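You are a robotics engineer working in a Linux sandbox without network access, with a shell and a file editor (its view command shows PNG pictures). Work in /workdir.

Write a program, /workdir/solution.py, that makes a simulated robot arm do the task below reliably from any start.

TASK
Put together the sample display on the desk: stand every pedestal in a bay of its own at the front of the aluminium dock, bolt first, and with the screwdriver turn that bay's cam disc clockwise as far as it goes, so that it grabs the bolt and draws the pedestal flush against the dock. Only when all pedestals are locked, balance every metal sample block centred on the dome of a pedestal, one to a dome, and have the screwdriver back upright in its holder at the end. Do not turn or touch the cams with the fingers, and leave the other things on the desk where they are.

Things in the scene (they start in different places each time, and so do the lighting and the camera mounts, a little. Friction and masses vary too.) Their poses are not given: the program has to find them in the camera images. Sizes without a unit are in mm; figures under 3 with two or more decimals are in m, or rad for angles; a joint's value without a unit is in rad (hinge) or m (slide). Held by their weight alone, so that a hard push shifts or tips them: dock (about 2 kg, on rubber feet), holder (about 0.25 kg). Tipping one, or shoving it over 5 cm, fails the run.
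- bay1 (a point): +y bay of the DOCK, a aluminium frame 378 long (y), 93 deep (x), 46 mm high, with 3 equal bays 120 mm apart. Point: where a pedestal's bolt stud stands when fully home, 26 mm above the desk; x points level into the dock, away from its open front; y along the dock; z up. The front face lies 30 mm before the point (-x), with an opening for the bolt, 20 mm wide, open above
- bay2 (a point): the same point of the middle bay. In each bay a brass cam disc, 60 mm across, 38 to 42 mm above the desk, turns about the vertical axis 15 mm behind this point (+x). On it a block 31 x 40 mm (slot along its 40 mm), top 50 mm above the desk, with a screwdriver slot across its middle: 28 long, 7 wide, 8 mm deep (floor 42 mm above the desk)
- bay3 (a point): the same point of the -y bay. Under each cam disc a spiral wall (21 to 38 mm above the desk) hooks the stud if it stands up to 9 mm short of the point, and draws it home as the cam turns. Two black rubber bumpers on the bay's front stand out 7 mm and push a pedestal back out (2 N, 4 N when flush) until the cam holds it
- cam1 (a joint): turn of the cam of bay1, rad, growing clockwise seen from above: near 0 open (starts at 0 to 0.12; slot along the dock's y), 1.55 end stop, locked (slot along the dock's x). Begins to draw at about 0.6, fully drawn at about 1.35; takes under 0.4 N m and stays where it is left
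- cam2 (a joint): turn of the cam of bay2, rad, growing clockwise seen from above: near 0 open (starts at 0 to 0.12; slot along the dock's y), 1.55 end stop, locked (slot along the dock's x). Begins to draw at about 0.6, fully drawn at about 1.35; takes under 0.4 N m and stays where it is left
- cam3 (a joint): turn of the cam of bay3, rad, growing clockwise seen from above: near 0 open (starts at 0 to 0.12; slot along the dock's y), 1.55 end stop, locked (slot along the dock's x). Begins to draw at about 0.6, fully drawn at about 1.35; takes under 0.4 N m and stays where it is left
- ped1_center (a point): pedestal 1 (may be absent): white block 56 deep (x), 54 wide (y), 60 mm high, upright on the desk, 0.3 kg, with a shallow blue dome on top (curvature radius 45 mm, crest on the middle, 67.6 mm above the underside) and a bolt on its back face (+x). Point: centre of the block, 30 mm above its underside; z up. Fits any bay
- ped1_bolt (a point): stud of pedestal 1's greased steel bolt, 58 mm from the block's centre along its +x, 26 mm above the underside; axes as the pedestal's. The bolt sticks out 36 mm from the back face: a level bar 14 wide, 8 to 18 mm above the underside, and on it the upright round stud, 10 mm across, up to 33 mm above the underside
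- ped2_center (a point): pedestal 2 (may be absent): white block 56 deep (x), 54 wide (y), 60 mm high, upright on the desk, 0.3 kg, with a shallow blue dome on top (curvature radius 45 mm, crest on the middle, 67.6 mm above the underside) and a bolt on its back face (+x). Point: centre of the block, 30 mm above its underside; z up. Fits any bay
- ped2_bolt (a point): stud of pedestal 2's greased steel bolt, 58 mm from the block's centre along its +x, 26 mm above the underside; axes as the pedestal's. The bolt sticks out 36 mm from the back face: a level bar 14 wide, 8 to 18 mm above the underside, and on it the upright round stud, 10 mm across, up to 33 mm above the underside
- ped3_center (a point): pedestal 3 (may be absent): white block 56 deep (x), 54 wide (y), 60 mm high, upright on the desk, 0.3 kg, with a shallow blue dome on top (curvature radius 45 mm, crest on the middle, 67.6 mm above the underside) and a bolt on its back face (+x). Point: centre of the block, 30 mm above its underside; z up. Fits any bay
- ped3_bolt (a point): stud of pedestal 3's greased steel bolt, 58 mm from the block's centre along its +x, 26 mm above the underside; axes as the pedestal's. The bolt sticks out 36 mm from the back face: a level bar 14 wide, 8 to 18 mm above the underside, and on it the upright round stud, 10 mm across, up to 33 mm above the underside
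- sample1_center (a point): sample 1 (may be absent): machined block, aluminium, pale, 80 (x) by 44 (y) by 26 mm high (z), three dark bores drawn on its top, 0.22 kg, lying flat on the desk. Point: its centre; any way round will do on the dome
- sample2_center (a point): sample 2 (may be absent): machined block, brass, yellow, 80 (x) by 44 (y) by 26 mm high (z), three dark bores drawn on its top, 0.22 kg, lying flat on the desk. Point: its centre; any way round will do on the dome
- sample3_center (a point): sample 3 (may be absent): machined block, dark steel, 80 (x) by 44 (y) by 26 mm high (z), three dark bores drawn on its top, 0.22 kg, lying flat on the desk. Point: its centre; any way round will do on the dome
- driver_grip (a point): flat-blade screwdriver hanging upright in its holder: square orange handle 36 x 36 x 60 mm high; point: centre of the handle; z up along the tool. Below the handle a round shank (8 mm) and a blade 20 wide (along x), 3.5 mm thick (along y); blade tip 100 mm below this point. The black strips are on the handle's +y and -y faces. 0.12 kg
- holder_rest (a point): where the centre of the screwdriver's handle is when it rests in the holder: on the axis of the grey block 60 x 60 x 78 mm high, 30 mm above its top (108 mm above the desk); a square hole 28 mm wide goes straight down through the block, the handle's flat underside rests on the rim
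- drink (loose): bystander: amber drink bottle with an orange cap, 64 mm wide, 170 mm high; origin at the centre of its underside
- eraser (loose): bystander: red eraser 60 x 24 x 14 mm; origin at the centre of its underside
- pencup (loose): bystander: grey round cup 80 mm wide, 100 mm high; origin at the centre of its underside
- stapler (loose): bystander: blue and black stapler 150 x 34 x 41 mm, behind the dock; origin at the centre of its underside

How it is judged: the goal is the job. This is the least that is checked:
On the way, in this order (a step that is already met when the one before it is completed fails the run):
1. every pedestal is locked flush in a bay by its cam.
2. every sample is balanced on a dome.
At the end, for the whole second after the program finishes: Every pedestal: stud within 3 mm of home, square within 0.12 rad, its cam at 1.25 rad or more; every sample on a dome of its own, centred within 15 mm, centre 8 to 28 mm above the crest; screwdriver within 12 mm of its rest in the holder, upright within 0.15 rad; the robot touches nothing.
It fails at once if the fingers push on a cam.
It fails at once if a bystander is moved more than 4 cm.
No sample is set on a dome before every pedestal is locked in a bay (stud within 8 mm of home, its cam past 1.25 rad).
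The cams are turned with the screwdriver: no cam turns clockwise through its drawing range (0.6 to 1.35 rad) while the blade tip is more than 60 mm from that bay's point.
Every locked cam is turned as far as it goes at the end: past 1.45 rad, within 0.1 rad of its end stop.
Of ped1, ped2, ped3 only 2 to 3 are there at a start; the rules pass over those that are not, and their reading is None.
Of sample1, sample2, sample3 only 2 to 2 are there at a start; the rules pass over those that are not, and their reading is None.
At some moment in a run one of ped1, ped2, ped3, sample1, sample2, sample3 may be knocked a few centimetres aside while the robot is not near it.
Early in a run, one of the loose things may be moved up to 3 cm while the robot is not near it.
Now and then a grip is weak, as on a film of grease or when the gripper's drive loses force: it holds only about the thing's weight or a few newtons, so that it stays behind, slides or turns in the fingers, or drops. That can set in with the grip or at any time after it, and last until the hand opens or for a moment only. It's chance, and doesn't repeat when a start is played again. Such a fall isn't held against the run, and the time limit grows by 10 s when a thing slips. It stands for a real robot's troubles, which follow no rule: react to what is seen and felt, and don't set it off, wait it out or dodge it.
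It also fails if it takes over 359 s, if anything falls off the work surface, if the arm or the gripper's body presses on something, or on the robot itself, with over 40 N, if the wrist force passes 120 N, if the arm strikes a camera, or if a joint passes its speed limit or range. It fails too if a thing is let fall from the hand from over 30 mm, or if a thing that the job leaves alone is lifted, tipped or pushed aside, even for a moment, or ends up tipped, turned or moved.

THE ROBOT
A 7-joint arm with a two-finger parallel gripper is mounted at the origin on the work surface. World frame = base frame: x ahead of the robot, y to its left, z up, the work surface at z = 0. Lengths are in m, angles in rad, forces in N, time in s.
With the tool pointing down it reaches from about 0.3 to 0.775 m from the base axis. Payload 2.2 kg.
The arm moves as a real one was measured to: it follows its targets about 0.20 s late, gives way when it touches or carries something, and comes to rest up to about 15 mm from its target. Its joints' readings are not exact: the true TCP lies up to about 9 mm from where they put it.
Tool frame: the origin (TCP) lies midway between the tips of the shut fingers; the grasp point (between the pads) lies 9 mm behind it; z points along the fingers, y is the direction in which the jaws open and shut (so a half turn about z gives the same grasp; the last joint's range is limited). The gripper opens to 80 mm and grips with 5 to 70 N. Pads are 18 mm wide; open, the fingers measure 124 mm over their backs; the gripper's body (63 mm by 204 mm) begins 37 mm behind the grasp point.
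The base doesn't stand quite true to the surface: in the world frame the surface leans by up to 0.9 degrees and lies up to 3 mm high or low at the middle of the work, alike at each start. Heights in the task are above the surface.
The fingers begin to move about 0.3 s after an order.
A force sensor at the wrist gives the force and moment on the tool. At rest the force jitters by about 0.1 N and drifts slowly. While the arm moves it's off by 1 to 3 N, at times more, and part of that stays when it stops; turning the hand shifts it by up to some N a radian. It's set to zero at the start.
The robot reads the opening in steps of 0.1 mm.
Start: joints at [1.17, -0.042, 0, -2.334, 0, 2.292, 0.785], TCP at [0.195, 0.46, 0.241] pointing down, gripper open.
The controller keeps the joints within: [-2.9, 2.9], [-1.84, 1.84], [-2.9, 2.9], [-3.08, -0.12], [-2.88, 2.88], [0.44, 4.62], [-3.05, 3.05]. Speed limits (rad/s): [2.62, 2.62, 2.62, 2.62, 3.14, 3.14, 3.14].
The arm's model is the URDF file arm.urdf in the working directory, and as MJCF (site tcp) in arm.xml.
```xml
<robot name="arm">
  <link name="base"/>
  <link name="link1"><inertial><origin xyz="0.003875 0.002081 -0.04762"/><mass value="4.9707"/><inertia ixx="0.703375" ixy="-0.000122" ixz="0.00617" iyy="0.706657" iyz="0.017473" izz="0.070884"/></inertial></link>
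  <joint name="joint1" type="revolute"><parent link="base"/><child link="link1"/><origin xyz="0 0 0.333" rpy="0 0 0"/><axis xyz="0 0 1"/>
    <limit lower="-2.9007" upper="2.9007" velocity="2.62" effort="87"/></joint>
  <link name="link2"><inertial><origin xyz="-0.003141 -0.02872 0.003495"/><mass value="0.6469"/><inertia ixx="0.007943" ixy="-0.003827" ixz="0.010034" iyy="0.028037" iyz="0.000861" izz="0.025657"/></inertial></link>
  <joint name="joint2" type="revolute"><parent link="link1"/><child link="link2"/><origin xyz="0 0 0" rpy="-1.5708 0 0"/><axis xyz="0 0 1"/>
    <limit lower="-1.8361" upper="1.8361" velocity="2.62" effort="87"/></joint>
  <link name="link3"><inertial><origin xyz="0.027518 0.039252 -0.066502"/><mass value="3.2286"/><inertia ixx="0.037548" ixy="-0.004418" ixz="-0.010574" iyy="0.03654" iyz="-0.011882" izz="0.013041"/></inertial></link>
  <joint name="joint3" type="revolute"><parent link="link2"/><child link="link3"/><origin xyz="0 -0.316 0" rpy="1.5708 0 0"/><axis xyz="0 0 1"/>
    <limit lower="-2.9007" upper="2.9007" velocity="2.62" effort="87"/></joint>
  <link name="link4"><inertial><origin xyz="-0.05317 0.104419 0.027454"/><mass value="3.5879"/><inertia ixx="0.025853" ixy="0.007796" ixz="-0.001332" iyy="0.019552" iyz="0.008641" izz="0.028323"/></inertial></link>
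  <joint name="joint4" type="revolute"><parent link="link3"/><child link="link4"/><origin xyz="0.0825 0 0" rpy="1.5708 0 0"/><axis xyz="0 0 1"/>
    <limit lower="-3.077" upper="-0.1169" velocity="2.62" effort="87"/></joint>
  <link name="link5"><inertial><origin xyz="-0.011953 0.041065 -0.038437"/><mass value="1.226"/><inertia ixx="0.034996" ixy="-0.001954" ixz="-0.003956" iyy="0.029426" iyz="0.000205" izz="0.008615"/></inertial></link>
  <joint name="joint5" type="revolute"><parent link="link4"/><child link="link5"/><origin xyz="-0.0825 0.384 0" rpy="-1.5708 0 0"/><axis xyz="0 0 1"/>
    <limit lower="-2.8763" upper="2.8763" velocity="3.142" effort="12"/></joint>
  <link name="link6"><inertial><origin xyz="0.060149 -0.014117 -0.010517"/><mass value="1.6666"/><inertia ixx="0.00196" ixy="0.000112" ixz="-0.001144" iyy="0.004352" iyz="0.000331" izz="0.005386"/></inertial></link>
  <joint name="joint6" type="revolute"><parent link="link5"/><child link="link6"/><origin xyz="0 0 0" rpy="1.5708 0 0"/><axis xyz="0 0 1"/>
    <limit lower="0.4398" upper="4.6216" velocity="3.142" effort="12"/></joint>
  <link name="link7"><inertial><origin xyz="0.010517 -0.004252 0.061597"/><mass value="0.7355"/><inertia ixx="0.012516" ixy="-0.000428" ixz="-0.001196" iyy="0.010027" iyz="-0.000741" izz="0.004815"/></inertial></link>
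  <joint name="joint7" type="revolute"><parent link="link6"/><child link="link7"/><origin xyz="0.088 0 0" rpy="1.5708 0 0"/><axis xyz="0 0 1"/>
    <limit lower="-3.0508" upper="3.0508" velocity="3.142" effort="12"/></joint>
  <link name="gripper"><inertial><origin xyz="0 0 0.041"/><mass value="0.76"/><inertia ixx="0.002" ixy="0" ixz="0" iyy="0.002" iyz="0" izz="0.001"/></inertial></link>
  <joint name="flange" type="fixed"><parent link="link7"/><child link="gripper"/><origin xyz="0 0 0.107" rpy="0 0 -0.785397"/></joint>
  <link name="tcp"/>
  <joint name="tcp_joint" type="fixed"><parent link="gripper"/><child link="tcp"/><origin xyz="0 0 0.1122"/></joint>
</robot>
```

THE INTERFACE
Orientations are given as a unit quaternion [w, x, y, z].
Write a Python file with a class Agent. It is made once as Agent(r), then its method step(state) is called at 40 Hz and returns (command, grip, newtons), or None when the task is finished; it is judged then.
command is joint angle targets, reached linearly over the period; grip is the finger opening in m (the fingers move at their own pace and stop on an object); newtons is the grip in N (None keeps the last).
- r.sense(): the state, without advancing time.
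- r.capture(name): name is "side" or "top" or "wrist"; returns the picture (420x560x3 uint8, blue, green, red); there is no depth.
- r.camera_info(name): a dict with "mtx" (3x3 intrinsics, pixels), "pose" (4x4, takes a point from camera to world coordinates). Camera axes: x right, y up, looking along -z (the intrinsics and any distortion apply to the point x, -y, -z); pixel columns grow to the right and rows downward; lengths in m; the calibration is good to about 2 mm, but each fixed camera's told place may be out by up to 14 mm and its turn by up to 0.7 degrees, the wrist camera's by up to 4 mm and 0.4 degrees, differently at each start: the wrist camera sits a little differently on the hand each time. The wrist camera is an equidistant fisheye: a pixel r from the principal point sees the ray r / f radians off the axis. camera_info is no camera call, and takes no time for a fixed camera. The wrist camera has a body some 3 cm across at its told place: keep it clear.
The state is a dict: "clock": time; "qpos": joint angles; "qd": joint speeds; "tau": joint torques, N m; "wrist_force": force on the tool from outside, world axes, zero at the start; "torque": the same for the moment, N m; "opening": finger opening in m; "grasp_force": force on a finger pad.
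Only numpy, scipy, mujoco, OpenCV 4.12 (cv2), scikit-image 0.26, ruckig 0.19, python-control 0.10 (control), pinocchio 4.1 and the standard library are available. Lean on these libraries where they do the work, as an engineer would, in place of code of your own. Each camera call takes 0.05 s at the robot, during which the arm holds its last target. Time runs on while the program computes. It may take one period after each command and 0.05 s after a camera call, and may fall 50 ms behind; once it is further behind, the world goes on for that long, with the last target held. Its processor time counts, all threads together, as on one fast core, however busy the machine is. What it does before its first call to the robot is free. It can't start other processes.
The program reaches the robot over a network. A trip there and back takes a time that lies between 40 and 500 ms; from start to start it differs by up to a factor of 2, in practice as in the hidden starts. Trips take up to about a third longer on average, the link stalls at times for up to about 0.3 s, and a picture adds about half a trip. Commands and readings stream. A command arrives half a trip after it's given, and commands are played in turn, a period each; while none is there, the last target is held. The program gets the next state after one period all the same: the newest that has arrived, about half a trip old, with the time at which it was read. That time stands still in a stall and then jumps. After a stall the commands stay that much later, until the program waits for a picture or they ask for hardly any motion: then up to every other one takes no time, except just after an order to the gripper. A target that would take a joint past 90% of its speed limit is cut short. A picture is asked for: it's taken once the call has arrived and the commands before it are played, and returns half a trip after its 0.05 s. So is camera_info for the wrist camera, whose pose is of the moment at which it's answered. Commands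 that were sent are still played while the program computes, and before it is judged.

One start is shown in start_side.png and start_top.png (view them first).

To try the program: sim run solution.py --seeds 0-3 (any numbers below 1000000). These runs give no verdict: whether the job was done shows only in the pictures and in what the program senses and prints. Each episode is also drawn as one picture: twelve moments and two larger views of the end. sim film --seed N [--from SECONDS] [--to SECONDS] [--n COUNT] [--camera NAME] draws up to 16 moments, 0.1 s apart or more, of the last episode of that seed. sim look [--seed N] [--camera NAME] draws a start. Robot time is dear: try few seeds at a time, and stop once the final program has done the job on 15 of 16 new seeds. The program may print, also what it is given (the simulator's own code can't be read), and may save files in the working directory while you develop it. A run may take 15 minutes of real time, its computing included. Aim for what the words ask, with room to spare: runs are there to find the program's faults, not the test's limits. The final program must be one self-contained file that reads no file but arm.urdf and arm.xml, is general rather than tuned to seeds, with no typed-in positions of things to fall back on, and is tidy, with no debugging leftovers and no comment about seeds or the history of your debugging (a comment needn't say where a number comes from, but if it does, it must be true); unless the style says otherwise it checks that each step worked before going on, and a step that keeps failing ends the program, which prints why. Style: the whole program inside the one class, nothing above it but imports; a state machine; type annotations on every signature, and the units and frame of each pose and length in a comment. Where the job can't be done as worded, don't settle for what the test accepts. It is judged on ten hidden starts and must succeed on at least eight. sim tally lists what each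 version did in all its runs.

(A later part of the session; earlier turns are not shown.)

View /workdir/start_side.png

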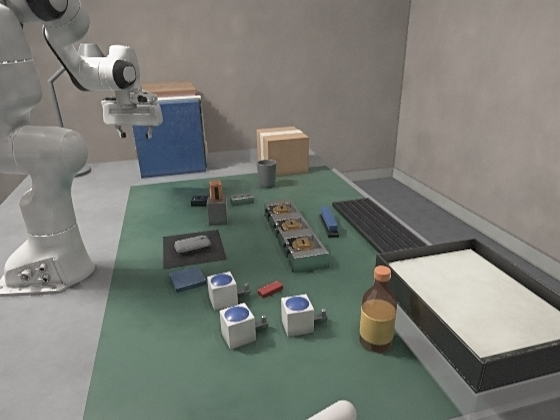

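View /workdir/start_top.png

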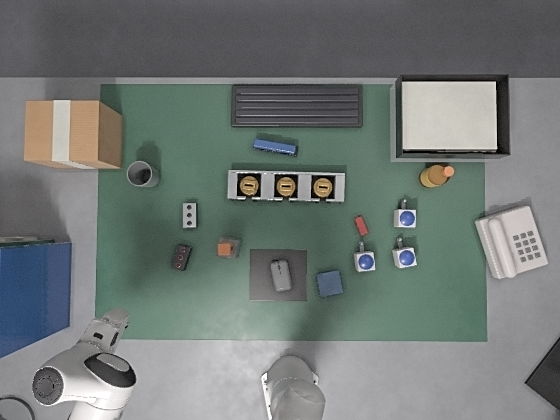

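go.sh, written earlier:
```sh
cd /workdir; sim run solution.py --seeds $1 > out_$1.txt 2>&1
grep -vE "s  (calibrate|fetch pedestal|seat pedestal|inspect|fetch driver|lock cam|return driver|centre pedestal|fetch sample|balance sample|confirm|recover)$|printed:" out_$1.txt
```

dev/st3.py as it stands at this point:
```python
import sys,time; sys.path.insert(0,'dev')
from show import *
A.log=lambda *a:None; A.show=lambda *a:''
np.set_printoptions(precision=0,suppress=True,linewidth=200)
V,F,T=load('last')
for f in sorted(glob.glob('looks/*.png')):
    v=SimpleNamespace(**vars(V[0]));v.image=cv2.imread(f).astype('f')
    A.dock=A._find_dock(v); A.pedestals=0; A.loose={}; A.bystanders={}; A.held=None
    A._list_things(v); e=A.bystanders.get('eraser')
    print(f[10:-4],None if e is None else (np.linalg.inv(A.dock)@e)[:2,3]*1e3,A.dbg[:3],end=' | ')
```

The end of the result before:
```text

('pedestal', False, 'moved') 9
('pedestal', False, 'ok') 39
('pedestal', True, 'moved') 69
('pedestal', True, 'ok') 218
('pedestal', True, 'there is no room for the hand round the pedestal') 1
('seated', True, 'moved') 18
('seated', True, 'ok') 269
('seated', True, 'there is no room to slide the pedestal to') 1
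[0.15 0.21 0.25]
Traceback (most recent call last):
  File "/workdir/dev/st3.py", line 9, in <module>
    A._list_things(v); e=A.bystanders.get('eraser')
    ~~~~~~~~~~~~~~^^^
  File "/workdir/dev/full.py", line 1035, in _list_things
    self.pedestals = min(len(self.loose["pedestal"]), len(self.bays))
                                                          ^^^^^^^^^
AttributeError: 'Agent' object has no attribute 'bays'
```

```bash
cd /workdir; sed -i 's/A.held=None$/A.held=None; A.bays=[0]*3/' dev/st3.py; python dev/st3.py
```

```text
0 [ -81. -236.] [0.87] | 1 [-137. -253.] [0.85] | 100 [ -86. -258.] [0.85] | 101 [-134. -225.] [0.87] | 102 [ -69. -245.] [0.83] | 103 [-115. -205.] [0.85] | 104 [ -94. -266.] [0.86] | 105 [-115. -277.] [0.89] | 106 [-124. -202.] [0.86] | 107 [-120. -225.] [0.88] | 108 [-111. -257.] [0.89] | 109 [ -94. -266.] [0.88] | 110 [-129. -239.] [0.86] | 111 [ -92. -203.] [0.89] | 112 [ -46. -274.] [0.89] | 113 [ -87. -204.] [0.89] | 114 [-127. -205.] [0.87] | 115 [-139. -236.] [0.88] | 116 [-120. -255.] [0.86] | 117 [-116. -214.] [0.88] | 118 [-104. -282.] [0.88] | 119 [-101. -272.] [0.89] | 120 [-122. -194.] [0.88] | 121 [-116. -217.] [0.88] | 122 [-100. -219.] [0.87] | 123 [ -92. -210.] [0.89] | 124 [-136. -251.] [0.86] | 125 [-101. -247.] [0.86] | 126 [-112. -253.] [0.88] | 127 [-103. -202.] [0.88] | 128 [-101. -234.] [0.89] | 129 [-118. -203.] [0.89] | 130 [ -94. -205.] [0.87] | 131 [ -84. -257.] [0.89] | 132 [-113. -250.] [0.87] | 133 [-131. -235.] [0.88] | 134 [-143. -222.] [0.86] | 135 [-132. -201.] [0.89] | 136 [ -76. -207.] [0.88] | 137 [-127. -211.] [0.87] | 138 [-136. -238.] [0.87] | 139 [ -68. -250.] [0.88] | 2 [ -65. -229.] [0.87] | 3 [ -84. -212.] [0.87] | 4 [ -95. -250.] [0.89] | 5 [-105. -269.] [0.88] | 6 [ -97. -229.] [0.87] | 7 [ -89. -277.] [0.89] |
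```

```bash
cd /workdir; md5sum solution.py; grep -nE "DEV|dbg|self\.log|self\.show|seed" solution.py; sh dev/go.sh 320-323
```

```text
053ae1bc0bc67a1864b30c87887262a0  solution.py
seed 320: ran (234.63 s, 8.84 s of it while the program computed)
  peaks (forces smoothed over 0.04 s; joint_speed as a share of its limit): {'wrist_N': 5.85, 'joint_speed': 0.68}
      66.7 s  the pedestal has slipped in the fingers
      66.7 s  gripping the pedestal anew
     201.2 s  moving the sample to where the hand has room
     232.7 s  bay 1: stud 0.9 mm from home, cam 1.55 rad, sample none
     232.7 s  bay 2: stud 0.5 mm from home, cam 1.54 rad, sample 2.0 mm off
     232.7 s  bay 3: stud 0.7 mm from home, cam 1.54 rad, sample 0.6 mm off
     232.7 s  done
seed 321: ran (244.14 s, 10.91 s of it while the program computed)
  peaks (forces smoothed over 0.04 s; joint_speed as a share of its limit): {'wrist_N': 6.11, 'joint_speed': 0.68}
      46.3 s  the pedestal has slipped in the fingers
      46.3 s  seat pedestal failed: the pedestal hangs askew
      54.3 s  survey
     101.8 s  the pedestal has slipped in the fingers
     242.2 s  bay 1: stud 1.2 mm from home, cam 1.55 rad, sample none
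     242.2 s  bay 2: stud 0.6 mm from home, cam 1.55 rad, sample 3.7 mm off
     242.2 s  bay 3: stud 0.7 mm from home, cam 1.54 rad, sample 1.6 mm off
     242.2 s  done
seed 322: ran (163.01 s, 6.91 s of it while the program computed)
  peaks (forces smoothed over 0.04 s; joint_speed as a share of its limit): {'wrist_N': 8.07, 'joint_speed': 0.67}
     161.3 s  bay 2: stud 0.8 mm from home, cam 1.55 rad, sample 2.0 mm off
     161.3 s  bay 3: stud 1.1 mm from home, cam 1.56 rad, sample 1.8 mm off
     161.3 s  done
seed 323: ran (229.37 s, 10.08 s of it while the program computed)
  peaks (forces smoothed over 0.04 s; joint_speed as a share of its limit): {'wrist_N': 6.26, 'joint_speed': 0.61}
     177.4 s  the sample has slipped in the fingers
     177.4 s  gripping the sample anew
     196.2 s  moving the sample to where the hand has room
     227.5 s  bay 1: stud 0.9 mm from home, cam 1.55 rad, sample none
     227.5 s  bay 2: stud 0.3 mm from home, cam 1.54 rad, sample 2.4 mm off
     227.5 s  bay 3: stud 0.8 mm from home, cam 1.55 rad, sample 0.8 mm off
     227.5 s  done
seed 320 drawn, picture: /workdir/pics/film_58_320.png
seed 321 drawn, picture: /workdir/pics/film_58_321.png
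seed 322 drawn, picture: /workdir/pics/film_58_322.png
seed 323 drawn, picture: /workdir/pics/film_58_323.png
4 run
```

```bash
cd /workdir; sh dev/go.sh 324-327
```

```text
seed 324: ran (215.96 s, 8.34 s of it while the program computed)
  peaks (forces smoothed over 0.04 s; joint_speed as a share of its limit): {'wrist_N': 6.3, 'joint_speed': 0.67}
     214.0 s  bay 1: stud 0.5 mm from home, cam 1.55 rad, sample none
     214.0 s  bay 2: stud 0.6 mm from home, cam 1.55 rad, sample 1.1 mm off
     214.0 s  bay 3: stud 0.3 mm from home, cam 1.54 rad, sample 1.9 mm off
     214.0 s  done
seed 325: ran (162.96 s, 7.17 s of it while the program computed)
  peaks (forces smoothed over 0.04 s; joint_speed as a share of its limit): {'wrist_N': 5.3, 'joint_speed': 0.6}
     161.2 s  bay 2: stud 0.1 mm from home, cam 1.56 rad, sample 1.1 mm off
     161.2 s  bay 3: stud 0.9 mm from home, cam 1.54 rad, sample 0.3 mm off
     161.2 s  done
seed 326: ran (203.27 s, 9.87 s of it while the program computed)
  peaks (forces smoothed over 0.04 s; joint_speed as a share of its limit): {'wrist_N': 5.16, 'joint_speed': 0.66}
      54.3 s  seat pedestal failed: the pedestal does not stand within the cam's reach
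      56.6 s  survey
     182.9 s  the sample has slipped in the fingers
     182.9 s  gripping the sample anew
     201.5 s  bay 2: stud 0.3 mm from home, cam 1.56 rad, sample 3.1 mm off
     201.5 s  bay 3: stud 0.4 mm from home, cam 1.55 rad, sample 1.0 mm off
     201.5 s  done
seed 327: ran (234.3 s, 8.94 s of it while the program computed)
  peaks (forces smoothed over 0.04 s; joint_speed as a share of its limit): {'wrist_N': 8.67, 'joint_speed': 0.65}
      94.0 s  the driver has slipped in the fingers
      94.0 s  gripping the driver anew
     232.4 s  bay 1: stud 0.2 mm from home, cam 1.55 rad, sample none
     232.4 s  bay 2: stud 0.4 mm from home, cam 1.53 rad, sample 1.7 mm off
     232.4 s  bay 3: stud 0.7 mm from home, cam 1.54 rad, sample 1.4 mm off
     232.4 s  done
seed 324 drawn, picture: /workdir/pics/film_62_324.png
seed 325 drawn, picture: /workdir/pics/film_62_325.png
seed 326 drawn, picture: /workdir/pics/film_62_326.png
seed 327 drawn, picture: /workdir/pics/film_62_327.png
4 run
```

```bash
cd /workdir; sh dev/go.sh 328-331
```

```text
seed 328: ran (221.62 s, 9.59 s of it while the program computed)
  peaks (forces smoothed over 0.04 s; joint_speed as a share of its limit): {'wrist_N': 6.22, 'joint_speed': 0.62}
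      41.4 s  the pedestal has slipped in the fingers
      41.4 s  gripping the pedestal anew
      90.5 s  gripping the driver anew
     219.8 s  bay 1: stud 0.9 mm from home, cam 1.55 rad, sample none
     219.8 s  bay 2: stud 0.9 mm from home, cam 1.55 rad, sample 2.2 mm off
     219.8 s  bay 3: stud 1.5 mm from home, cam 1.54 rad, sample 1.5 mm off
     219.8 s  done
seed 329: ran (226.1 s, 8.93 s of it while the program computed)
  peaks (forces smoothed over 0.04 s; joint_speed as a share of its limit): {'wrist_N': 6.4, 'joint_speed': 0.66}
      63.5 s  the pedestal has slipped in the fingers
      63.5 s  gripping the pedestal anew
     191.3 s  moving the sample to where the hand has room
     224.2 s  bay 1: stud 0.5 mm from home, cam 1.55 rad, sample none
     224.2 s  bay 2: stud 0.5 mm from home, cam 1.54 rad, sample 1.8 mm off
     224.2 s  bay 3: stud 1.2 mm from home, cam 1.55 rad, sample 2.2 mm off
     224.2 s  done
seed 330: ran (185.13 s, 7.37 s of it while the program computed)
  peaks (forces smoothed over 0.04 s; joint_speed as a share of its limit): {'wrist_N': 5.75, 'joint_speed': 0.63}
     128.7 s  moving the sample to where the hand has room
     183.4 s  bay 2: stud 0.7 mm from home, cam 1.55 rad, sample 2.3 mm off
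     183.4 s  bay 3: stud 0.5 mm from home, cam 1.55 rad, sample 0.6 mm off
     183.4 s  done
seed 331: ran (199.63 s, 11.07 s of it while the program computed)
  peaks (forces smoothed over 0.04 s; joint_speed as a share of its limit): {'wrist_N': 6.05, 'joint_speed': 0.65}
     130.1 s  moving the sample to where the hand has room
     164.8 s  fetch sample failed: the sample is not where it was seen
     167.2 s  survey
     197.9 s  bay 2: stud 0.2 mm from home, cam 1.54 rad, sample 1.4 mm off
     197.9 s  bay 3: stud 0.5 mm from home, cam 1.54 rad, sample 2.5 mm off
     197.9 s  done
seed 328 drawn, picture: /workdir/pics/film_66_328.png
seed 329 drawn, picture: /workdir/pics/film_66_329.png
seed 330 drawn, picture: /workdir/pics/film_66_330.png
seed 331 drawn, picture: /workdir/pics/film_66_331.png
4 run
```

```bash
cd /workdir; sh dev/go.sh 332-335; md5sum solution.py; sim tally | tail -14
```

```text
seed 332: ran (215.92 s, 8.39 s of it while the program computed)
  peaks (forces smoothed over 0.04 s; joint_speed as a share of its limit): {'wrist_N': 6.55, 'joint_speed': 0.58}
      93.2 s  lock cam failed: the driver missed the slot's floor by 8 mm
     214.0 s  bay 1: stud 0.4 mm from home, cam 1.55 rad, sample none
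     214.0 s  bay 2: stud 0.3 mm from home, cam 1.55 rad, sample 2.1 mm off
     214.0 s  bay 3: stud 0.4 mm from home, cam 1.55 rad, sample 1.2 mm off
     214.0 s  done
seed 333: ran (163.91 s, 7.43 s of it while the program computed)
  peaks (forces smoothed over 0.04 s; joint_speed as a share of its limit): {'wrist_N': 5.27, 'joint_speed': 0.68}
     162.1 s  bay 2: stud 0.4 mm from home, cam 1.55 rad, sample 1.3 mm off
     162.1 s  bay 3: stud 0.5 mm from home, cam 1.54 rad, sample 1.1 mm off
     162.1 s  done
seed 334: ran (226.35 s, 8.62 s of it while the program computed)
  peaks (forces smoothed over 0.04 s; joint_speed as a share of its limit): {'wrist_N': 8.81, 'joint_speed': 0.66}
     224.4 s  bay 1: stud 0.6 mm from home, cam 1.55 rad, sample none
     224.4 s  bay 2: stud 1.0 mm from home, cam 1.54 rad, sample 1.2 mm off
     224.4 s  bay 3: stud 0.9 mm from home, cam 1.54 rad, sample 1.1 mm off
     224.4 s  done
seed 335: ran (238.73 s, 9.0 s of it while the program computed)
  peaks (forces smoothed over 0.04 s; joint_speed as a share of its limit): {'wrist_N': 7.21, 'joint_speed': 0.67}
      36.4 s  moving the pedestal to where the hand has room
     236.9 s  bay 1: stud 0.6 mm from home, cam 1.55 rad, sample none
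     236.9 s  bay 2: stud 0.5 mm from home, cam 1.54 rad, sample 2.3 mm off
     236.9 s  bay 3: stud 0.6 mm from home, cam 1.55 rad, sample 1.7 mm off
     236.9 s  done
seed 332 drawn, picture: /workdir/pics/film_70_332.png
seed 333 drawn, picture: /workdir/pics/film_70_333.png
seed 334 drawn, picture: /workdir/pics/film_70_334.png
seed 335 drawn, picture: /workdir/pics/film_70_335.png
4 run
053ae1bc0bc67a1864b30c87887262a0  solution.py
versions 1-9: 22 runs
version 10, dev/ic.py: 1 runs, on seeds 110; peak wrist force 9 N, highest fall 0 mm, largest shift of a thing to be left alone 0 mm
version 11, dev/ia.py: 1 runs, on seeds 104; peak wrist force 9 N, highest fall 0 mm, largest shift of a thing to be left alone 0 mm
version 12, dev/ib.py: 1 runs, on seeds 105; peak wrist force 6 N, highest fall 52 mm, largest shift of a thing to be left alone 0 mm
version 13, dev/run.py: 4 runs, on seeds 12-15; peak wrist force 8 N, highest fall 0 mm, largest shift of a thing to be left alone 0 mm
version 14, solution.py: 4 runs, on seeds 200-203; peak wrist force 9 N, highest fall 0 mm, largest shift of a thing to be left alone 0 mm
version 15, dev/run.py: 2 runs, on seeds 202-203; peak wrist force 8 N, highest fall 0 mm, largest shift of a thing to be left alone 0 mm
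version 16, solution.py: 4 runs, on seeds 300-303; peak wrist force 7 N, highest fall 0 mm, largest shift of a thing to be left alone 0 mm
version 17, dev/short.py: 3 runs, on seeds 8-9,302; peak wrist force 5 N, highest fall 0 mm, largest shift of a thing to be left alone 0 mm
version 18, solution.py: 8 runs, on seeds 310-317; peak wrist force 9 N, highest fall 0 mm, largest shift of a thing to be left alone 0 mm
version 19, dev/short.py: 1 runs, on seeds 317; peak wrist force 2 N, highest fall 0 mm, largest shift of a thing to be left alone 0 mm
version 20, dev/short.py: 3 runs, on seeds 106,130,317; peak wrist force 5 N, highest fall 0 mm, largest shift of a thing to be left alone 0 mm
version 21, solution.py as it stands: 16 runs, on seeds 320-335; peak wrist force 9 N, highest fall 0 mm, largest shift of a thing to be left alone 0 mm
```

```bash
cd /workdir; python - <<'EOF'
import cv2,glob,numpy as np
for name,seeds in (('m1.png',range(320,328)),('m2.png',range(328,336))):
    ims=[]
    for s in seeds:
        im=cv2.imread(sorted(glob.glob(f'pics/film_*_{s}.png'))[-1])[675:]
        im=np.hstack([im[40:380,60:540],im[70:410,660:1140]]).copy(); cv2.putText(im,str(s),(5,22),0,.8,(0,255,255),2); ims.append(im)
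    cv2.imwrite(name,np.vstack([np.hstack(ims[i:i+2]) for i in range(0,8,2)]))
EOF
cat out_32[048]*.txt out_332*.txt | grep -cE "slipped in"; sed -n '/seed 331/,$p' out_328-331.txt | tail -16; sed -n '/seed 326/,/seed 327/p' out_324-327.txt | head -16; grep -c "seat pedestal$" out_3[23]*.txt
```

View /workdir/m1.png

View /workdir/m2.png

```text
8
     161.0 s  fetch sample
     164.8 s  fetch sample failed: the sample is not where it was seen
     165.8 s  recover
     167.2 s  survey
     169.0 s  inspect
     174.2 s  fetch sample
     184.4 s  balance sample
     194.6 s  confirm
     197.9 s  bay 2: stud 0.2 mm from home, cam 1.54 rad, sample 1.4 mm off
     197.9 s  bay 3: stud 0.5 mm from home, cam 1.54 rad, sample 2.5 mm off
     197.9 s  done
seed 328 drawn, picture: /workdir/pics/film_66_328.png
seed 329 drawn, picture: /workdir/pics/film_66_329.png
seed 330 drawn, picture: /workdir/pics/film_66_330.png
seed 331 drawn, picture: /workdir/pics/film_66_331.png
4 run
seed 326: ran (203.27 s, 9.87 s of it while the program computed)
  peaks (forces smoothed over 0.04 s; joint_speed as a share of its limit): {'wrist_N': 5.16, 'joint_speed': 0.66}
  printed:
       0.1 s  calibrate
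       7.9 s  fetch pedestal
      19.2 s  seat pedestal
      32.3 s  fetch pedestal
      40.9 s  seat pedestal
      54.3 s  seat pedestal failed: the pedestal does not stand within the cam's reach
      55.2 s  recover
      56.6 s  survey
      59.2 s  inspect
      64.0 s  fetch pedestal
      73.7 s  seat pedestal
      85.9 s  fetch driver
      95.5 s  lock cam
out_320-323.txt:12
out_324-327.txt:11
out_328-331.txt:10
out_332-335.txt:11
```

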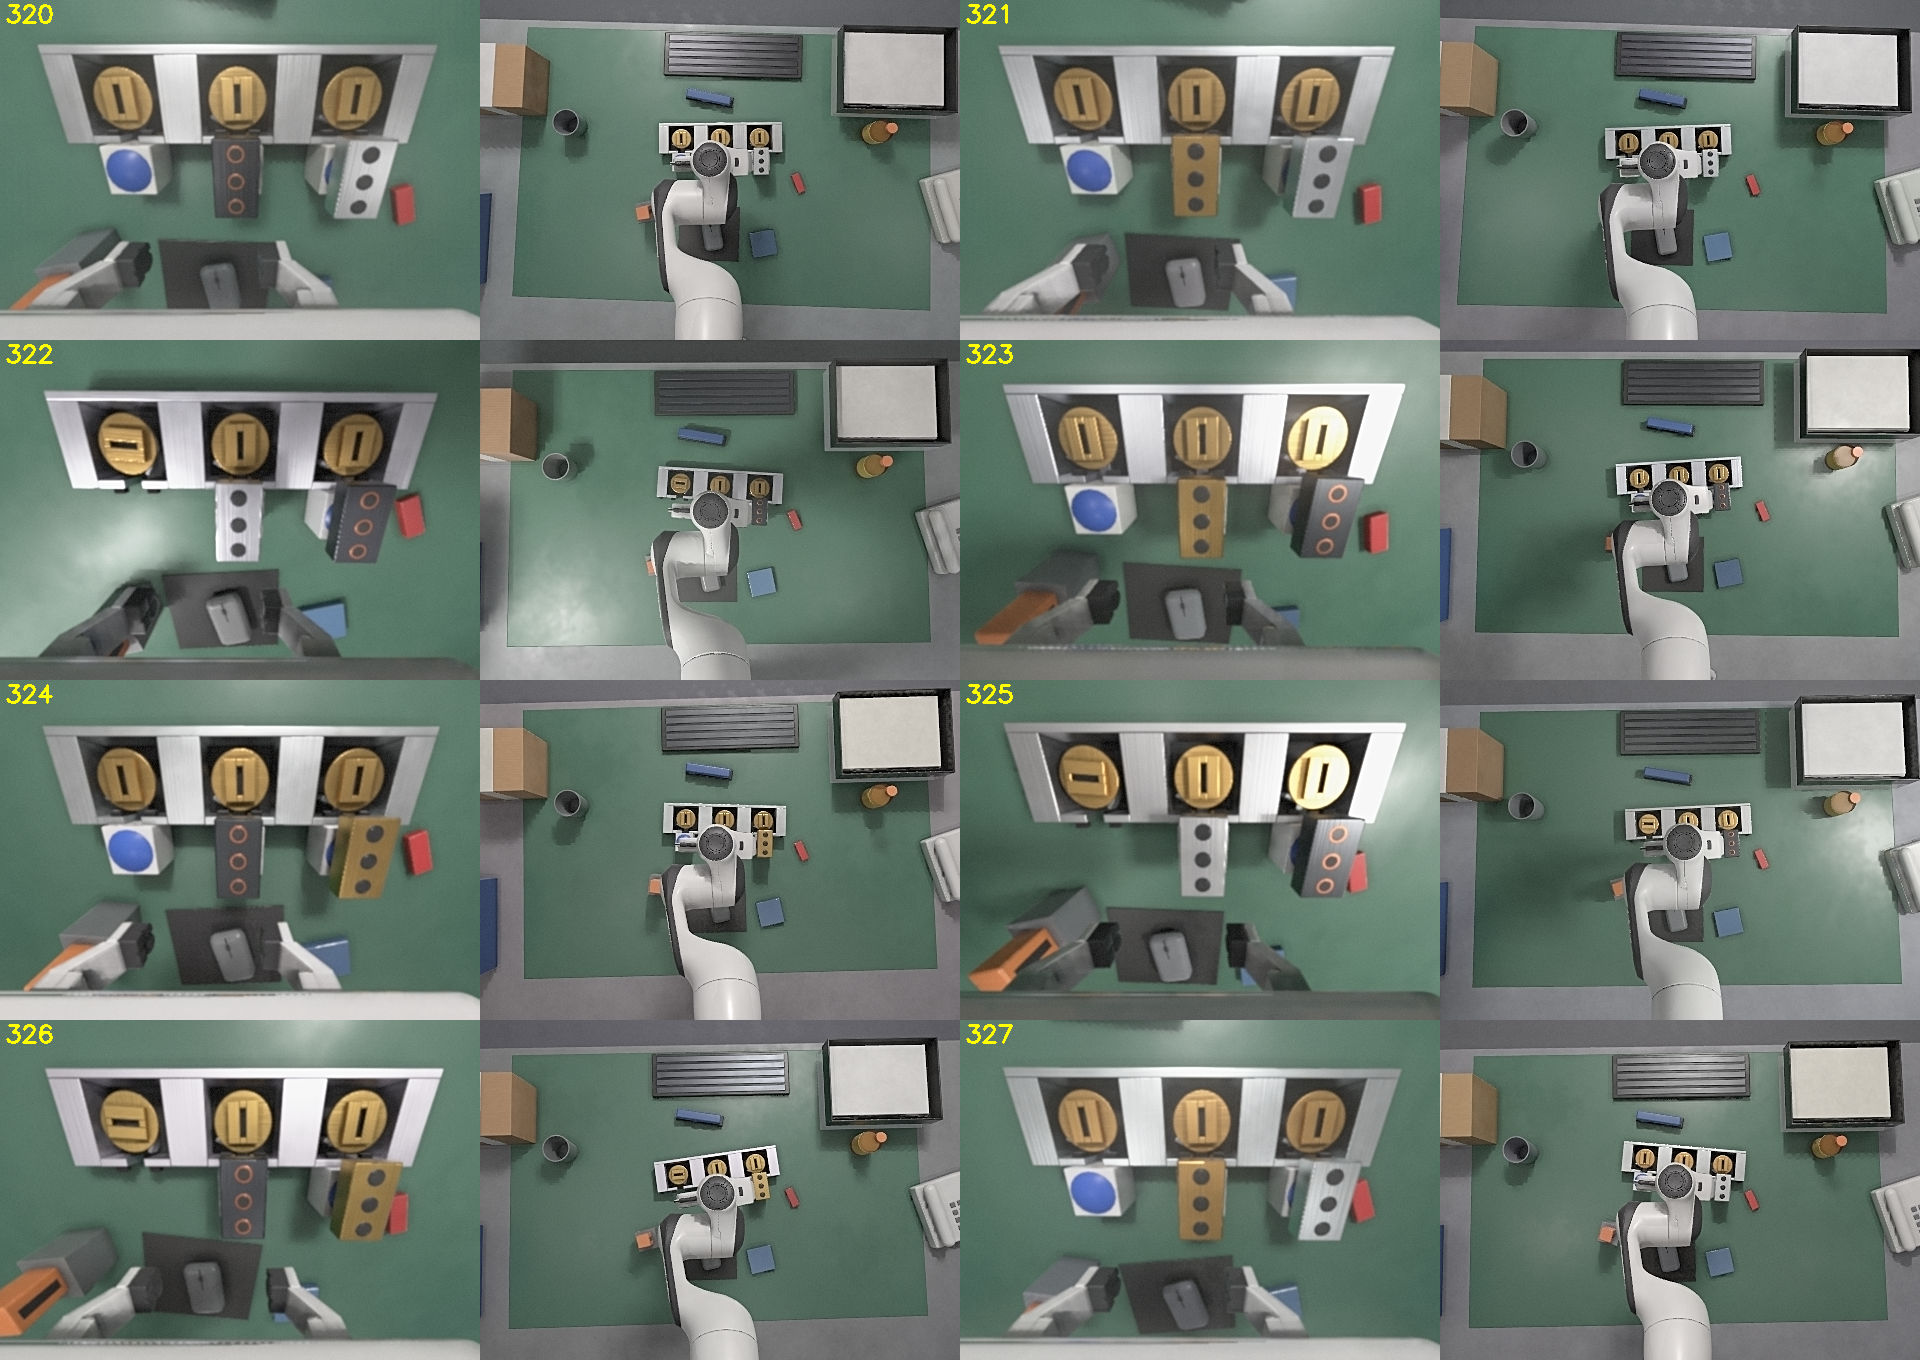

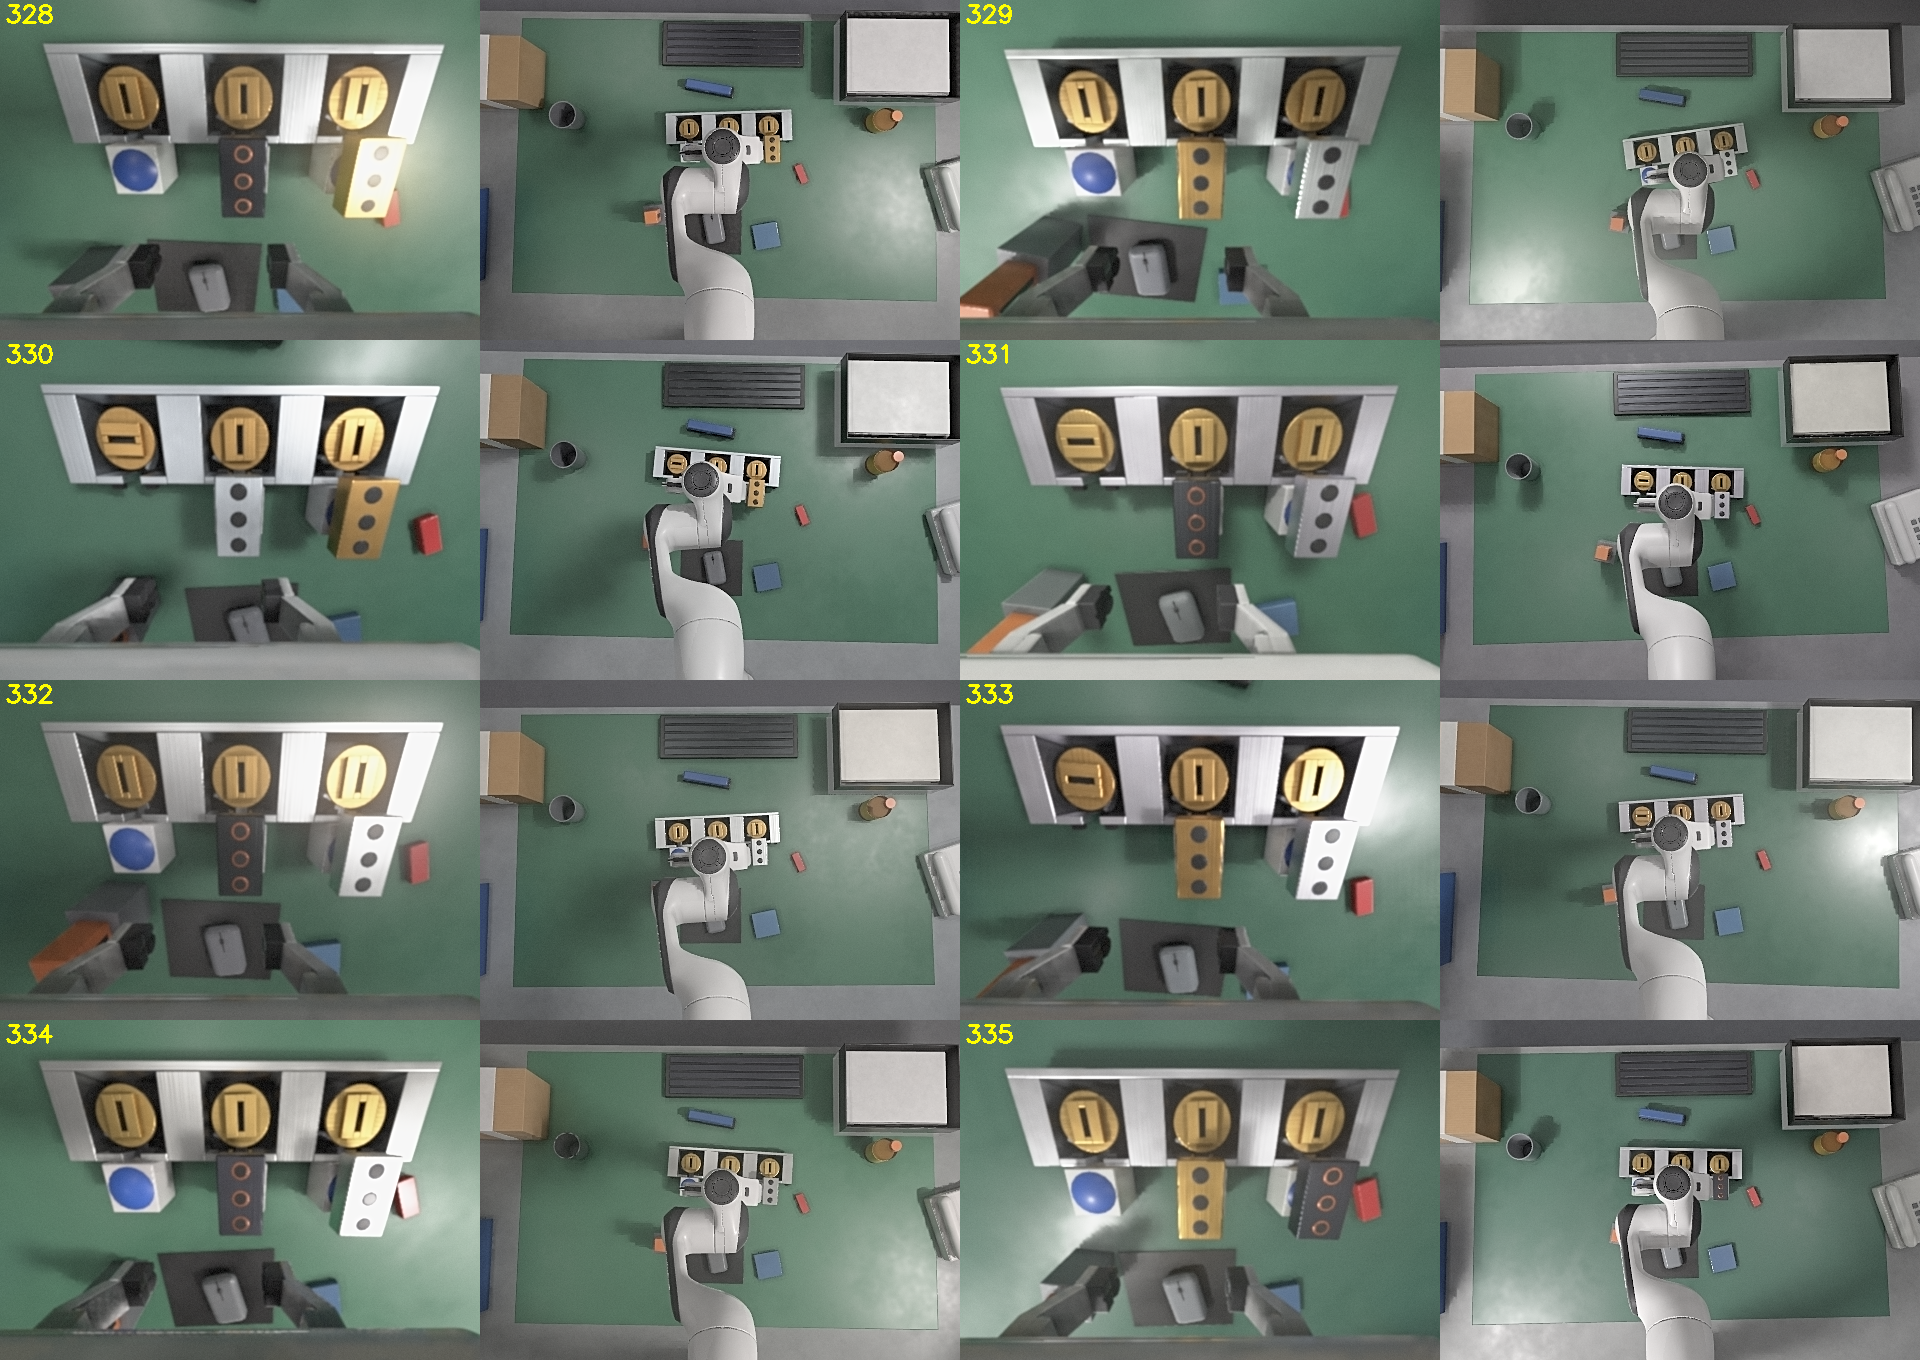

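```bash
cd /workdir; a=$(sim film --seed 321 --from 240 --to 244 --n 2 | awk '/picture/{print $2}'); b=$(sim film --seed 331 --from 120 --to 170 --n 8 --camera top| awk '/picture/{print $2}'); python - $a $b <<'EOF'
import cv2,sys,numpy as np
ims=[cv2.imread(f) for f in sys.argv[1:]]; ims=[cv2.resize(i,(1800,int(i.shape[0]*1800/i.shape[1]))) for i in ims]; cv2.imwrite('m1.png',np.vstack(ims))
EOF
```

View /workdir/m1.png

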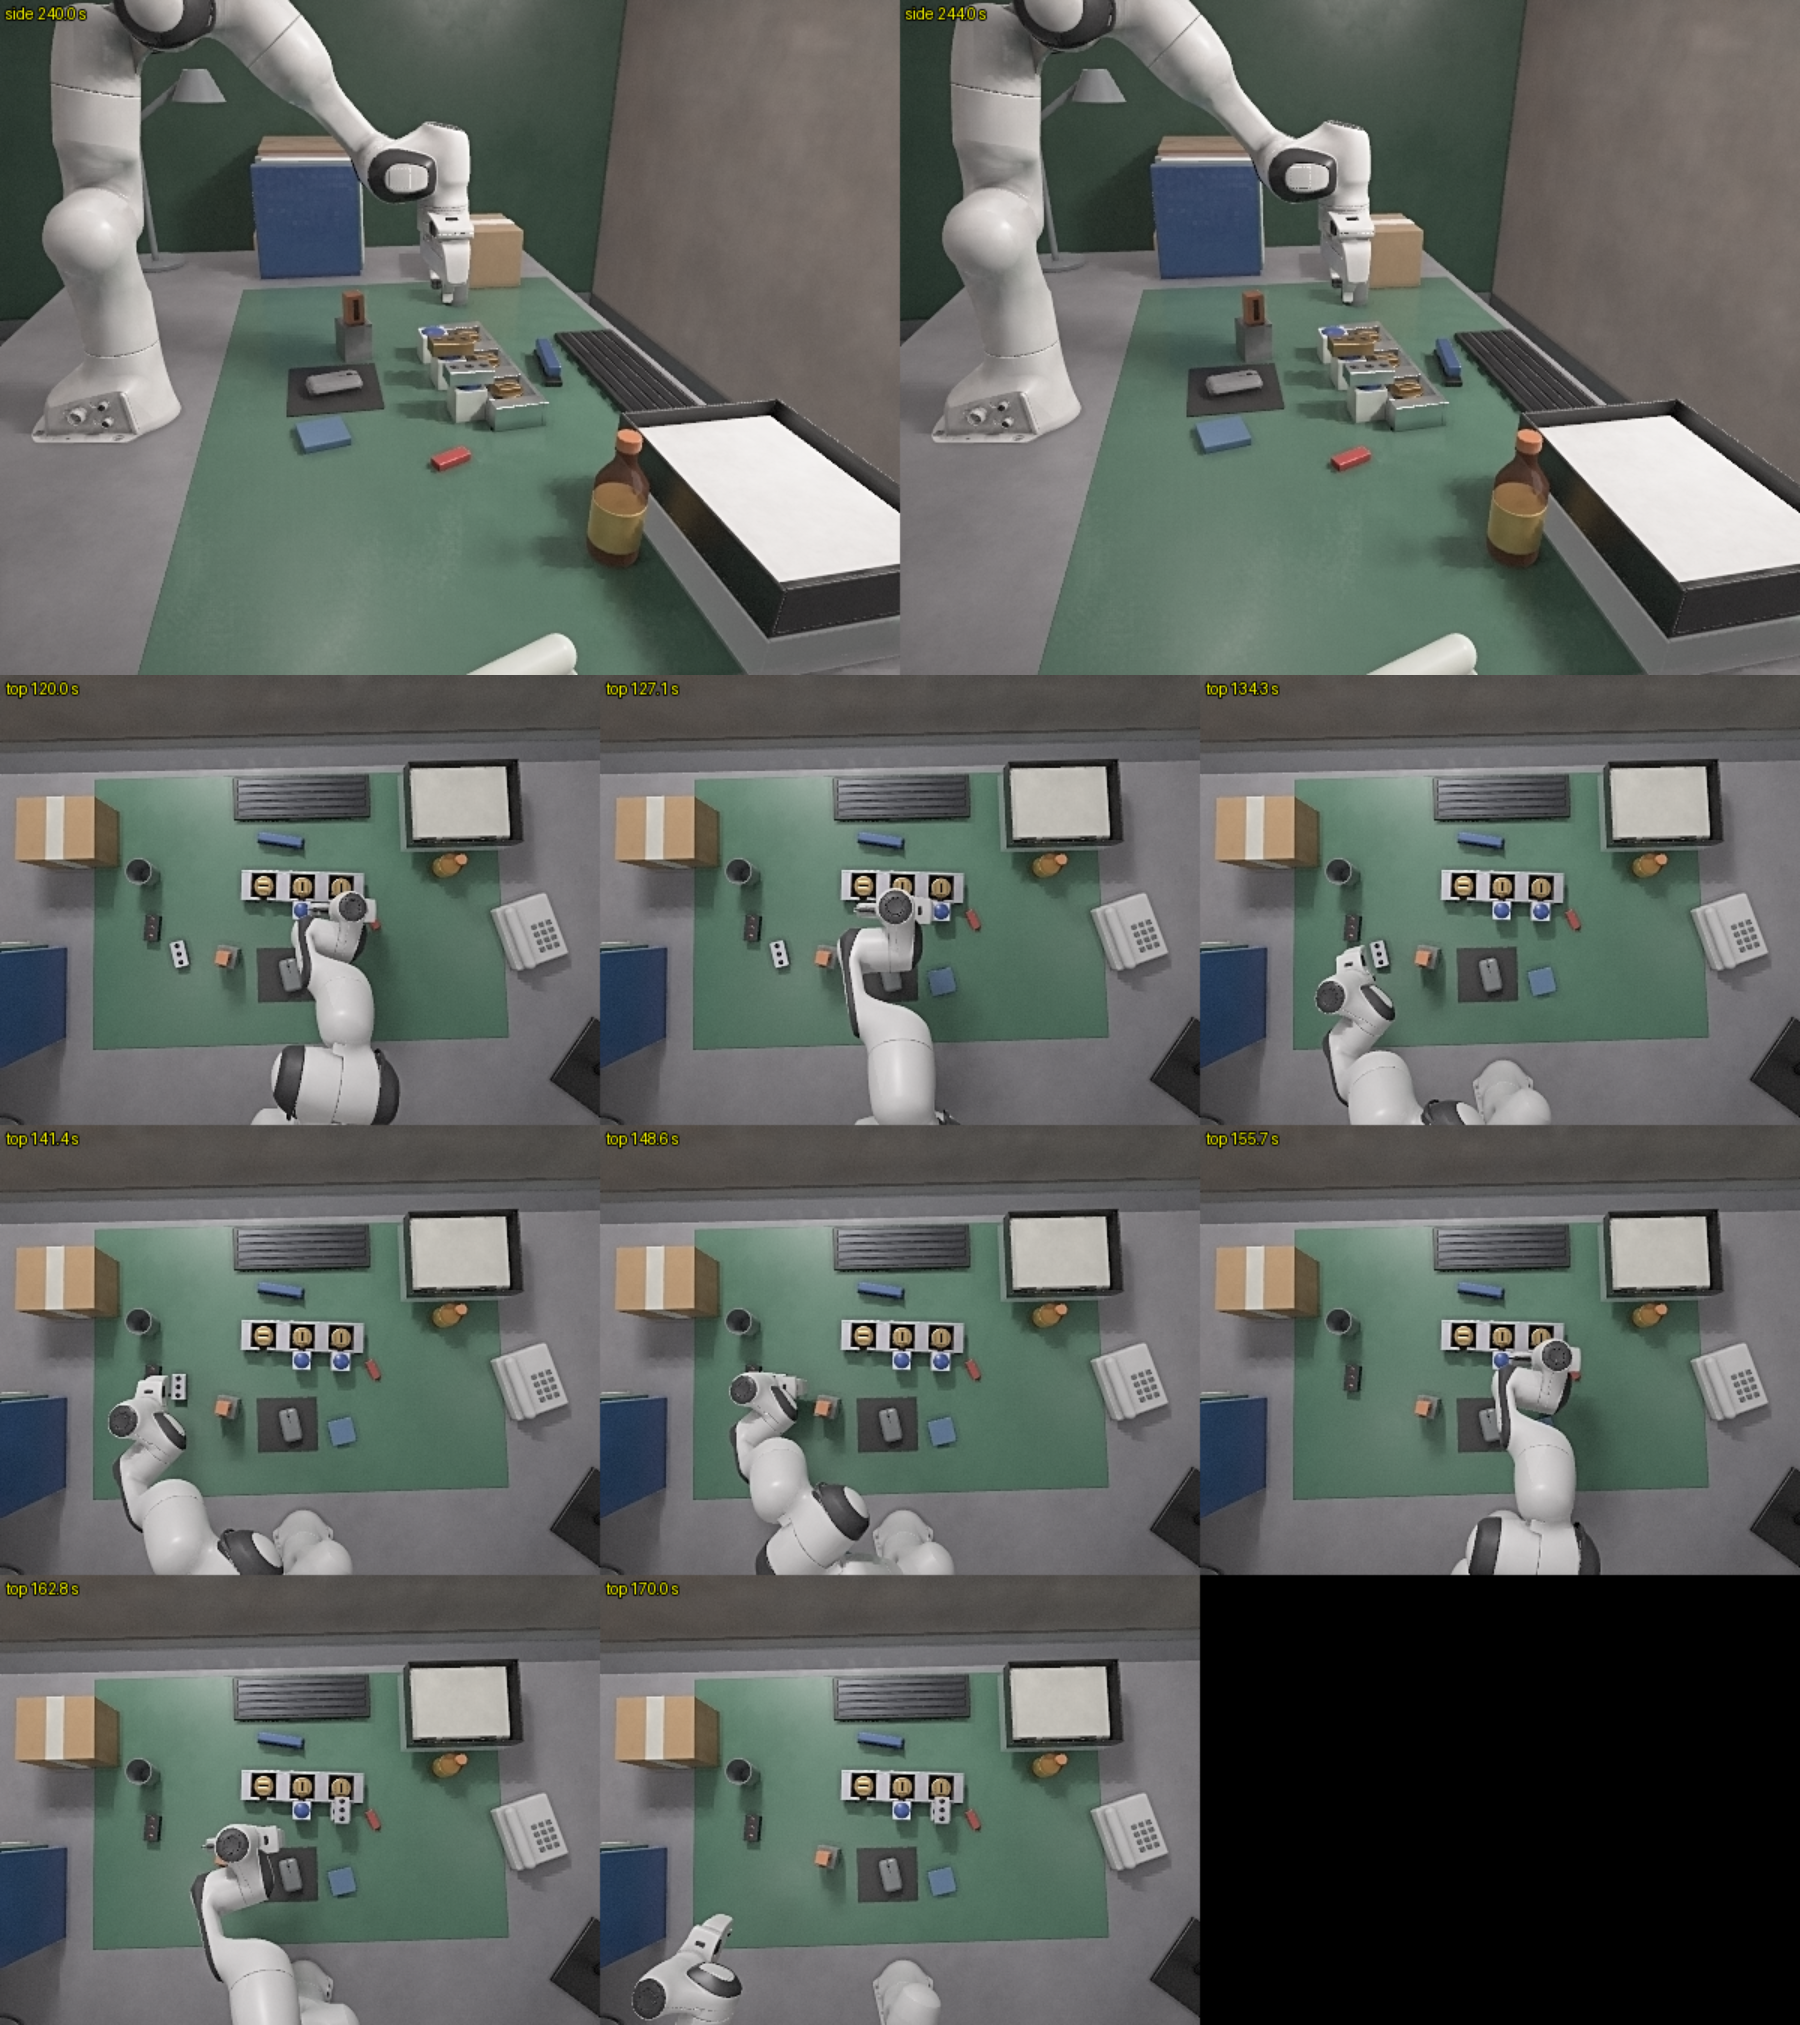

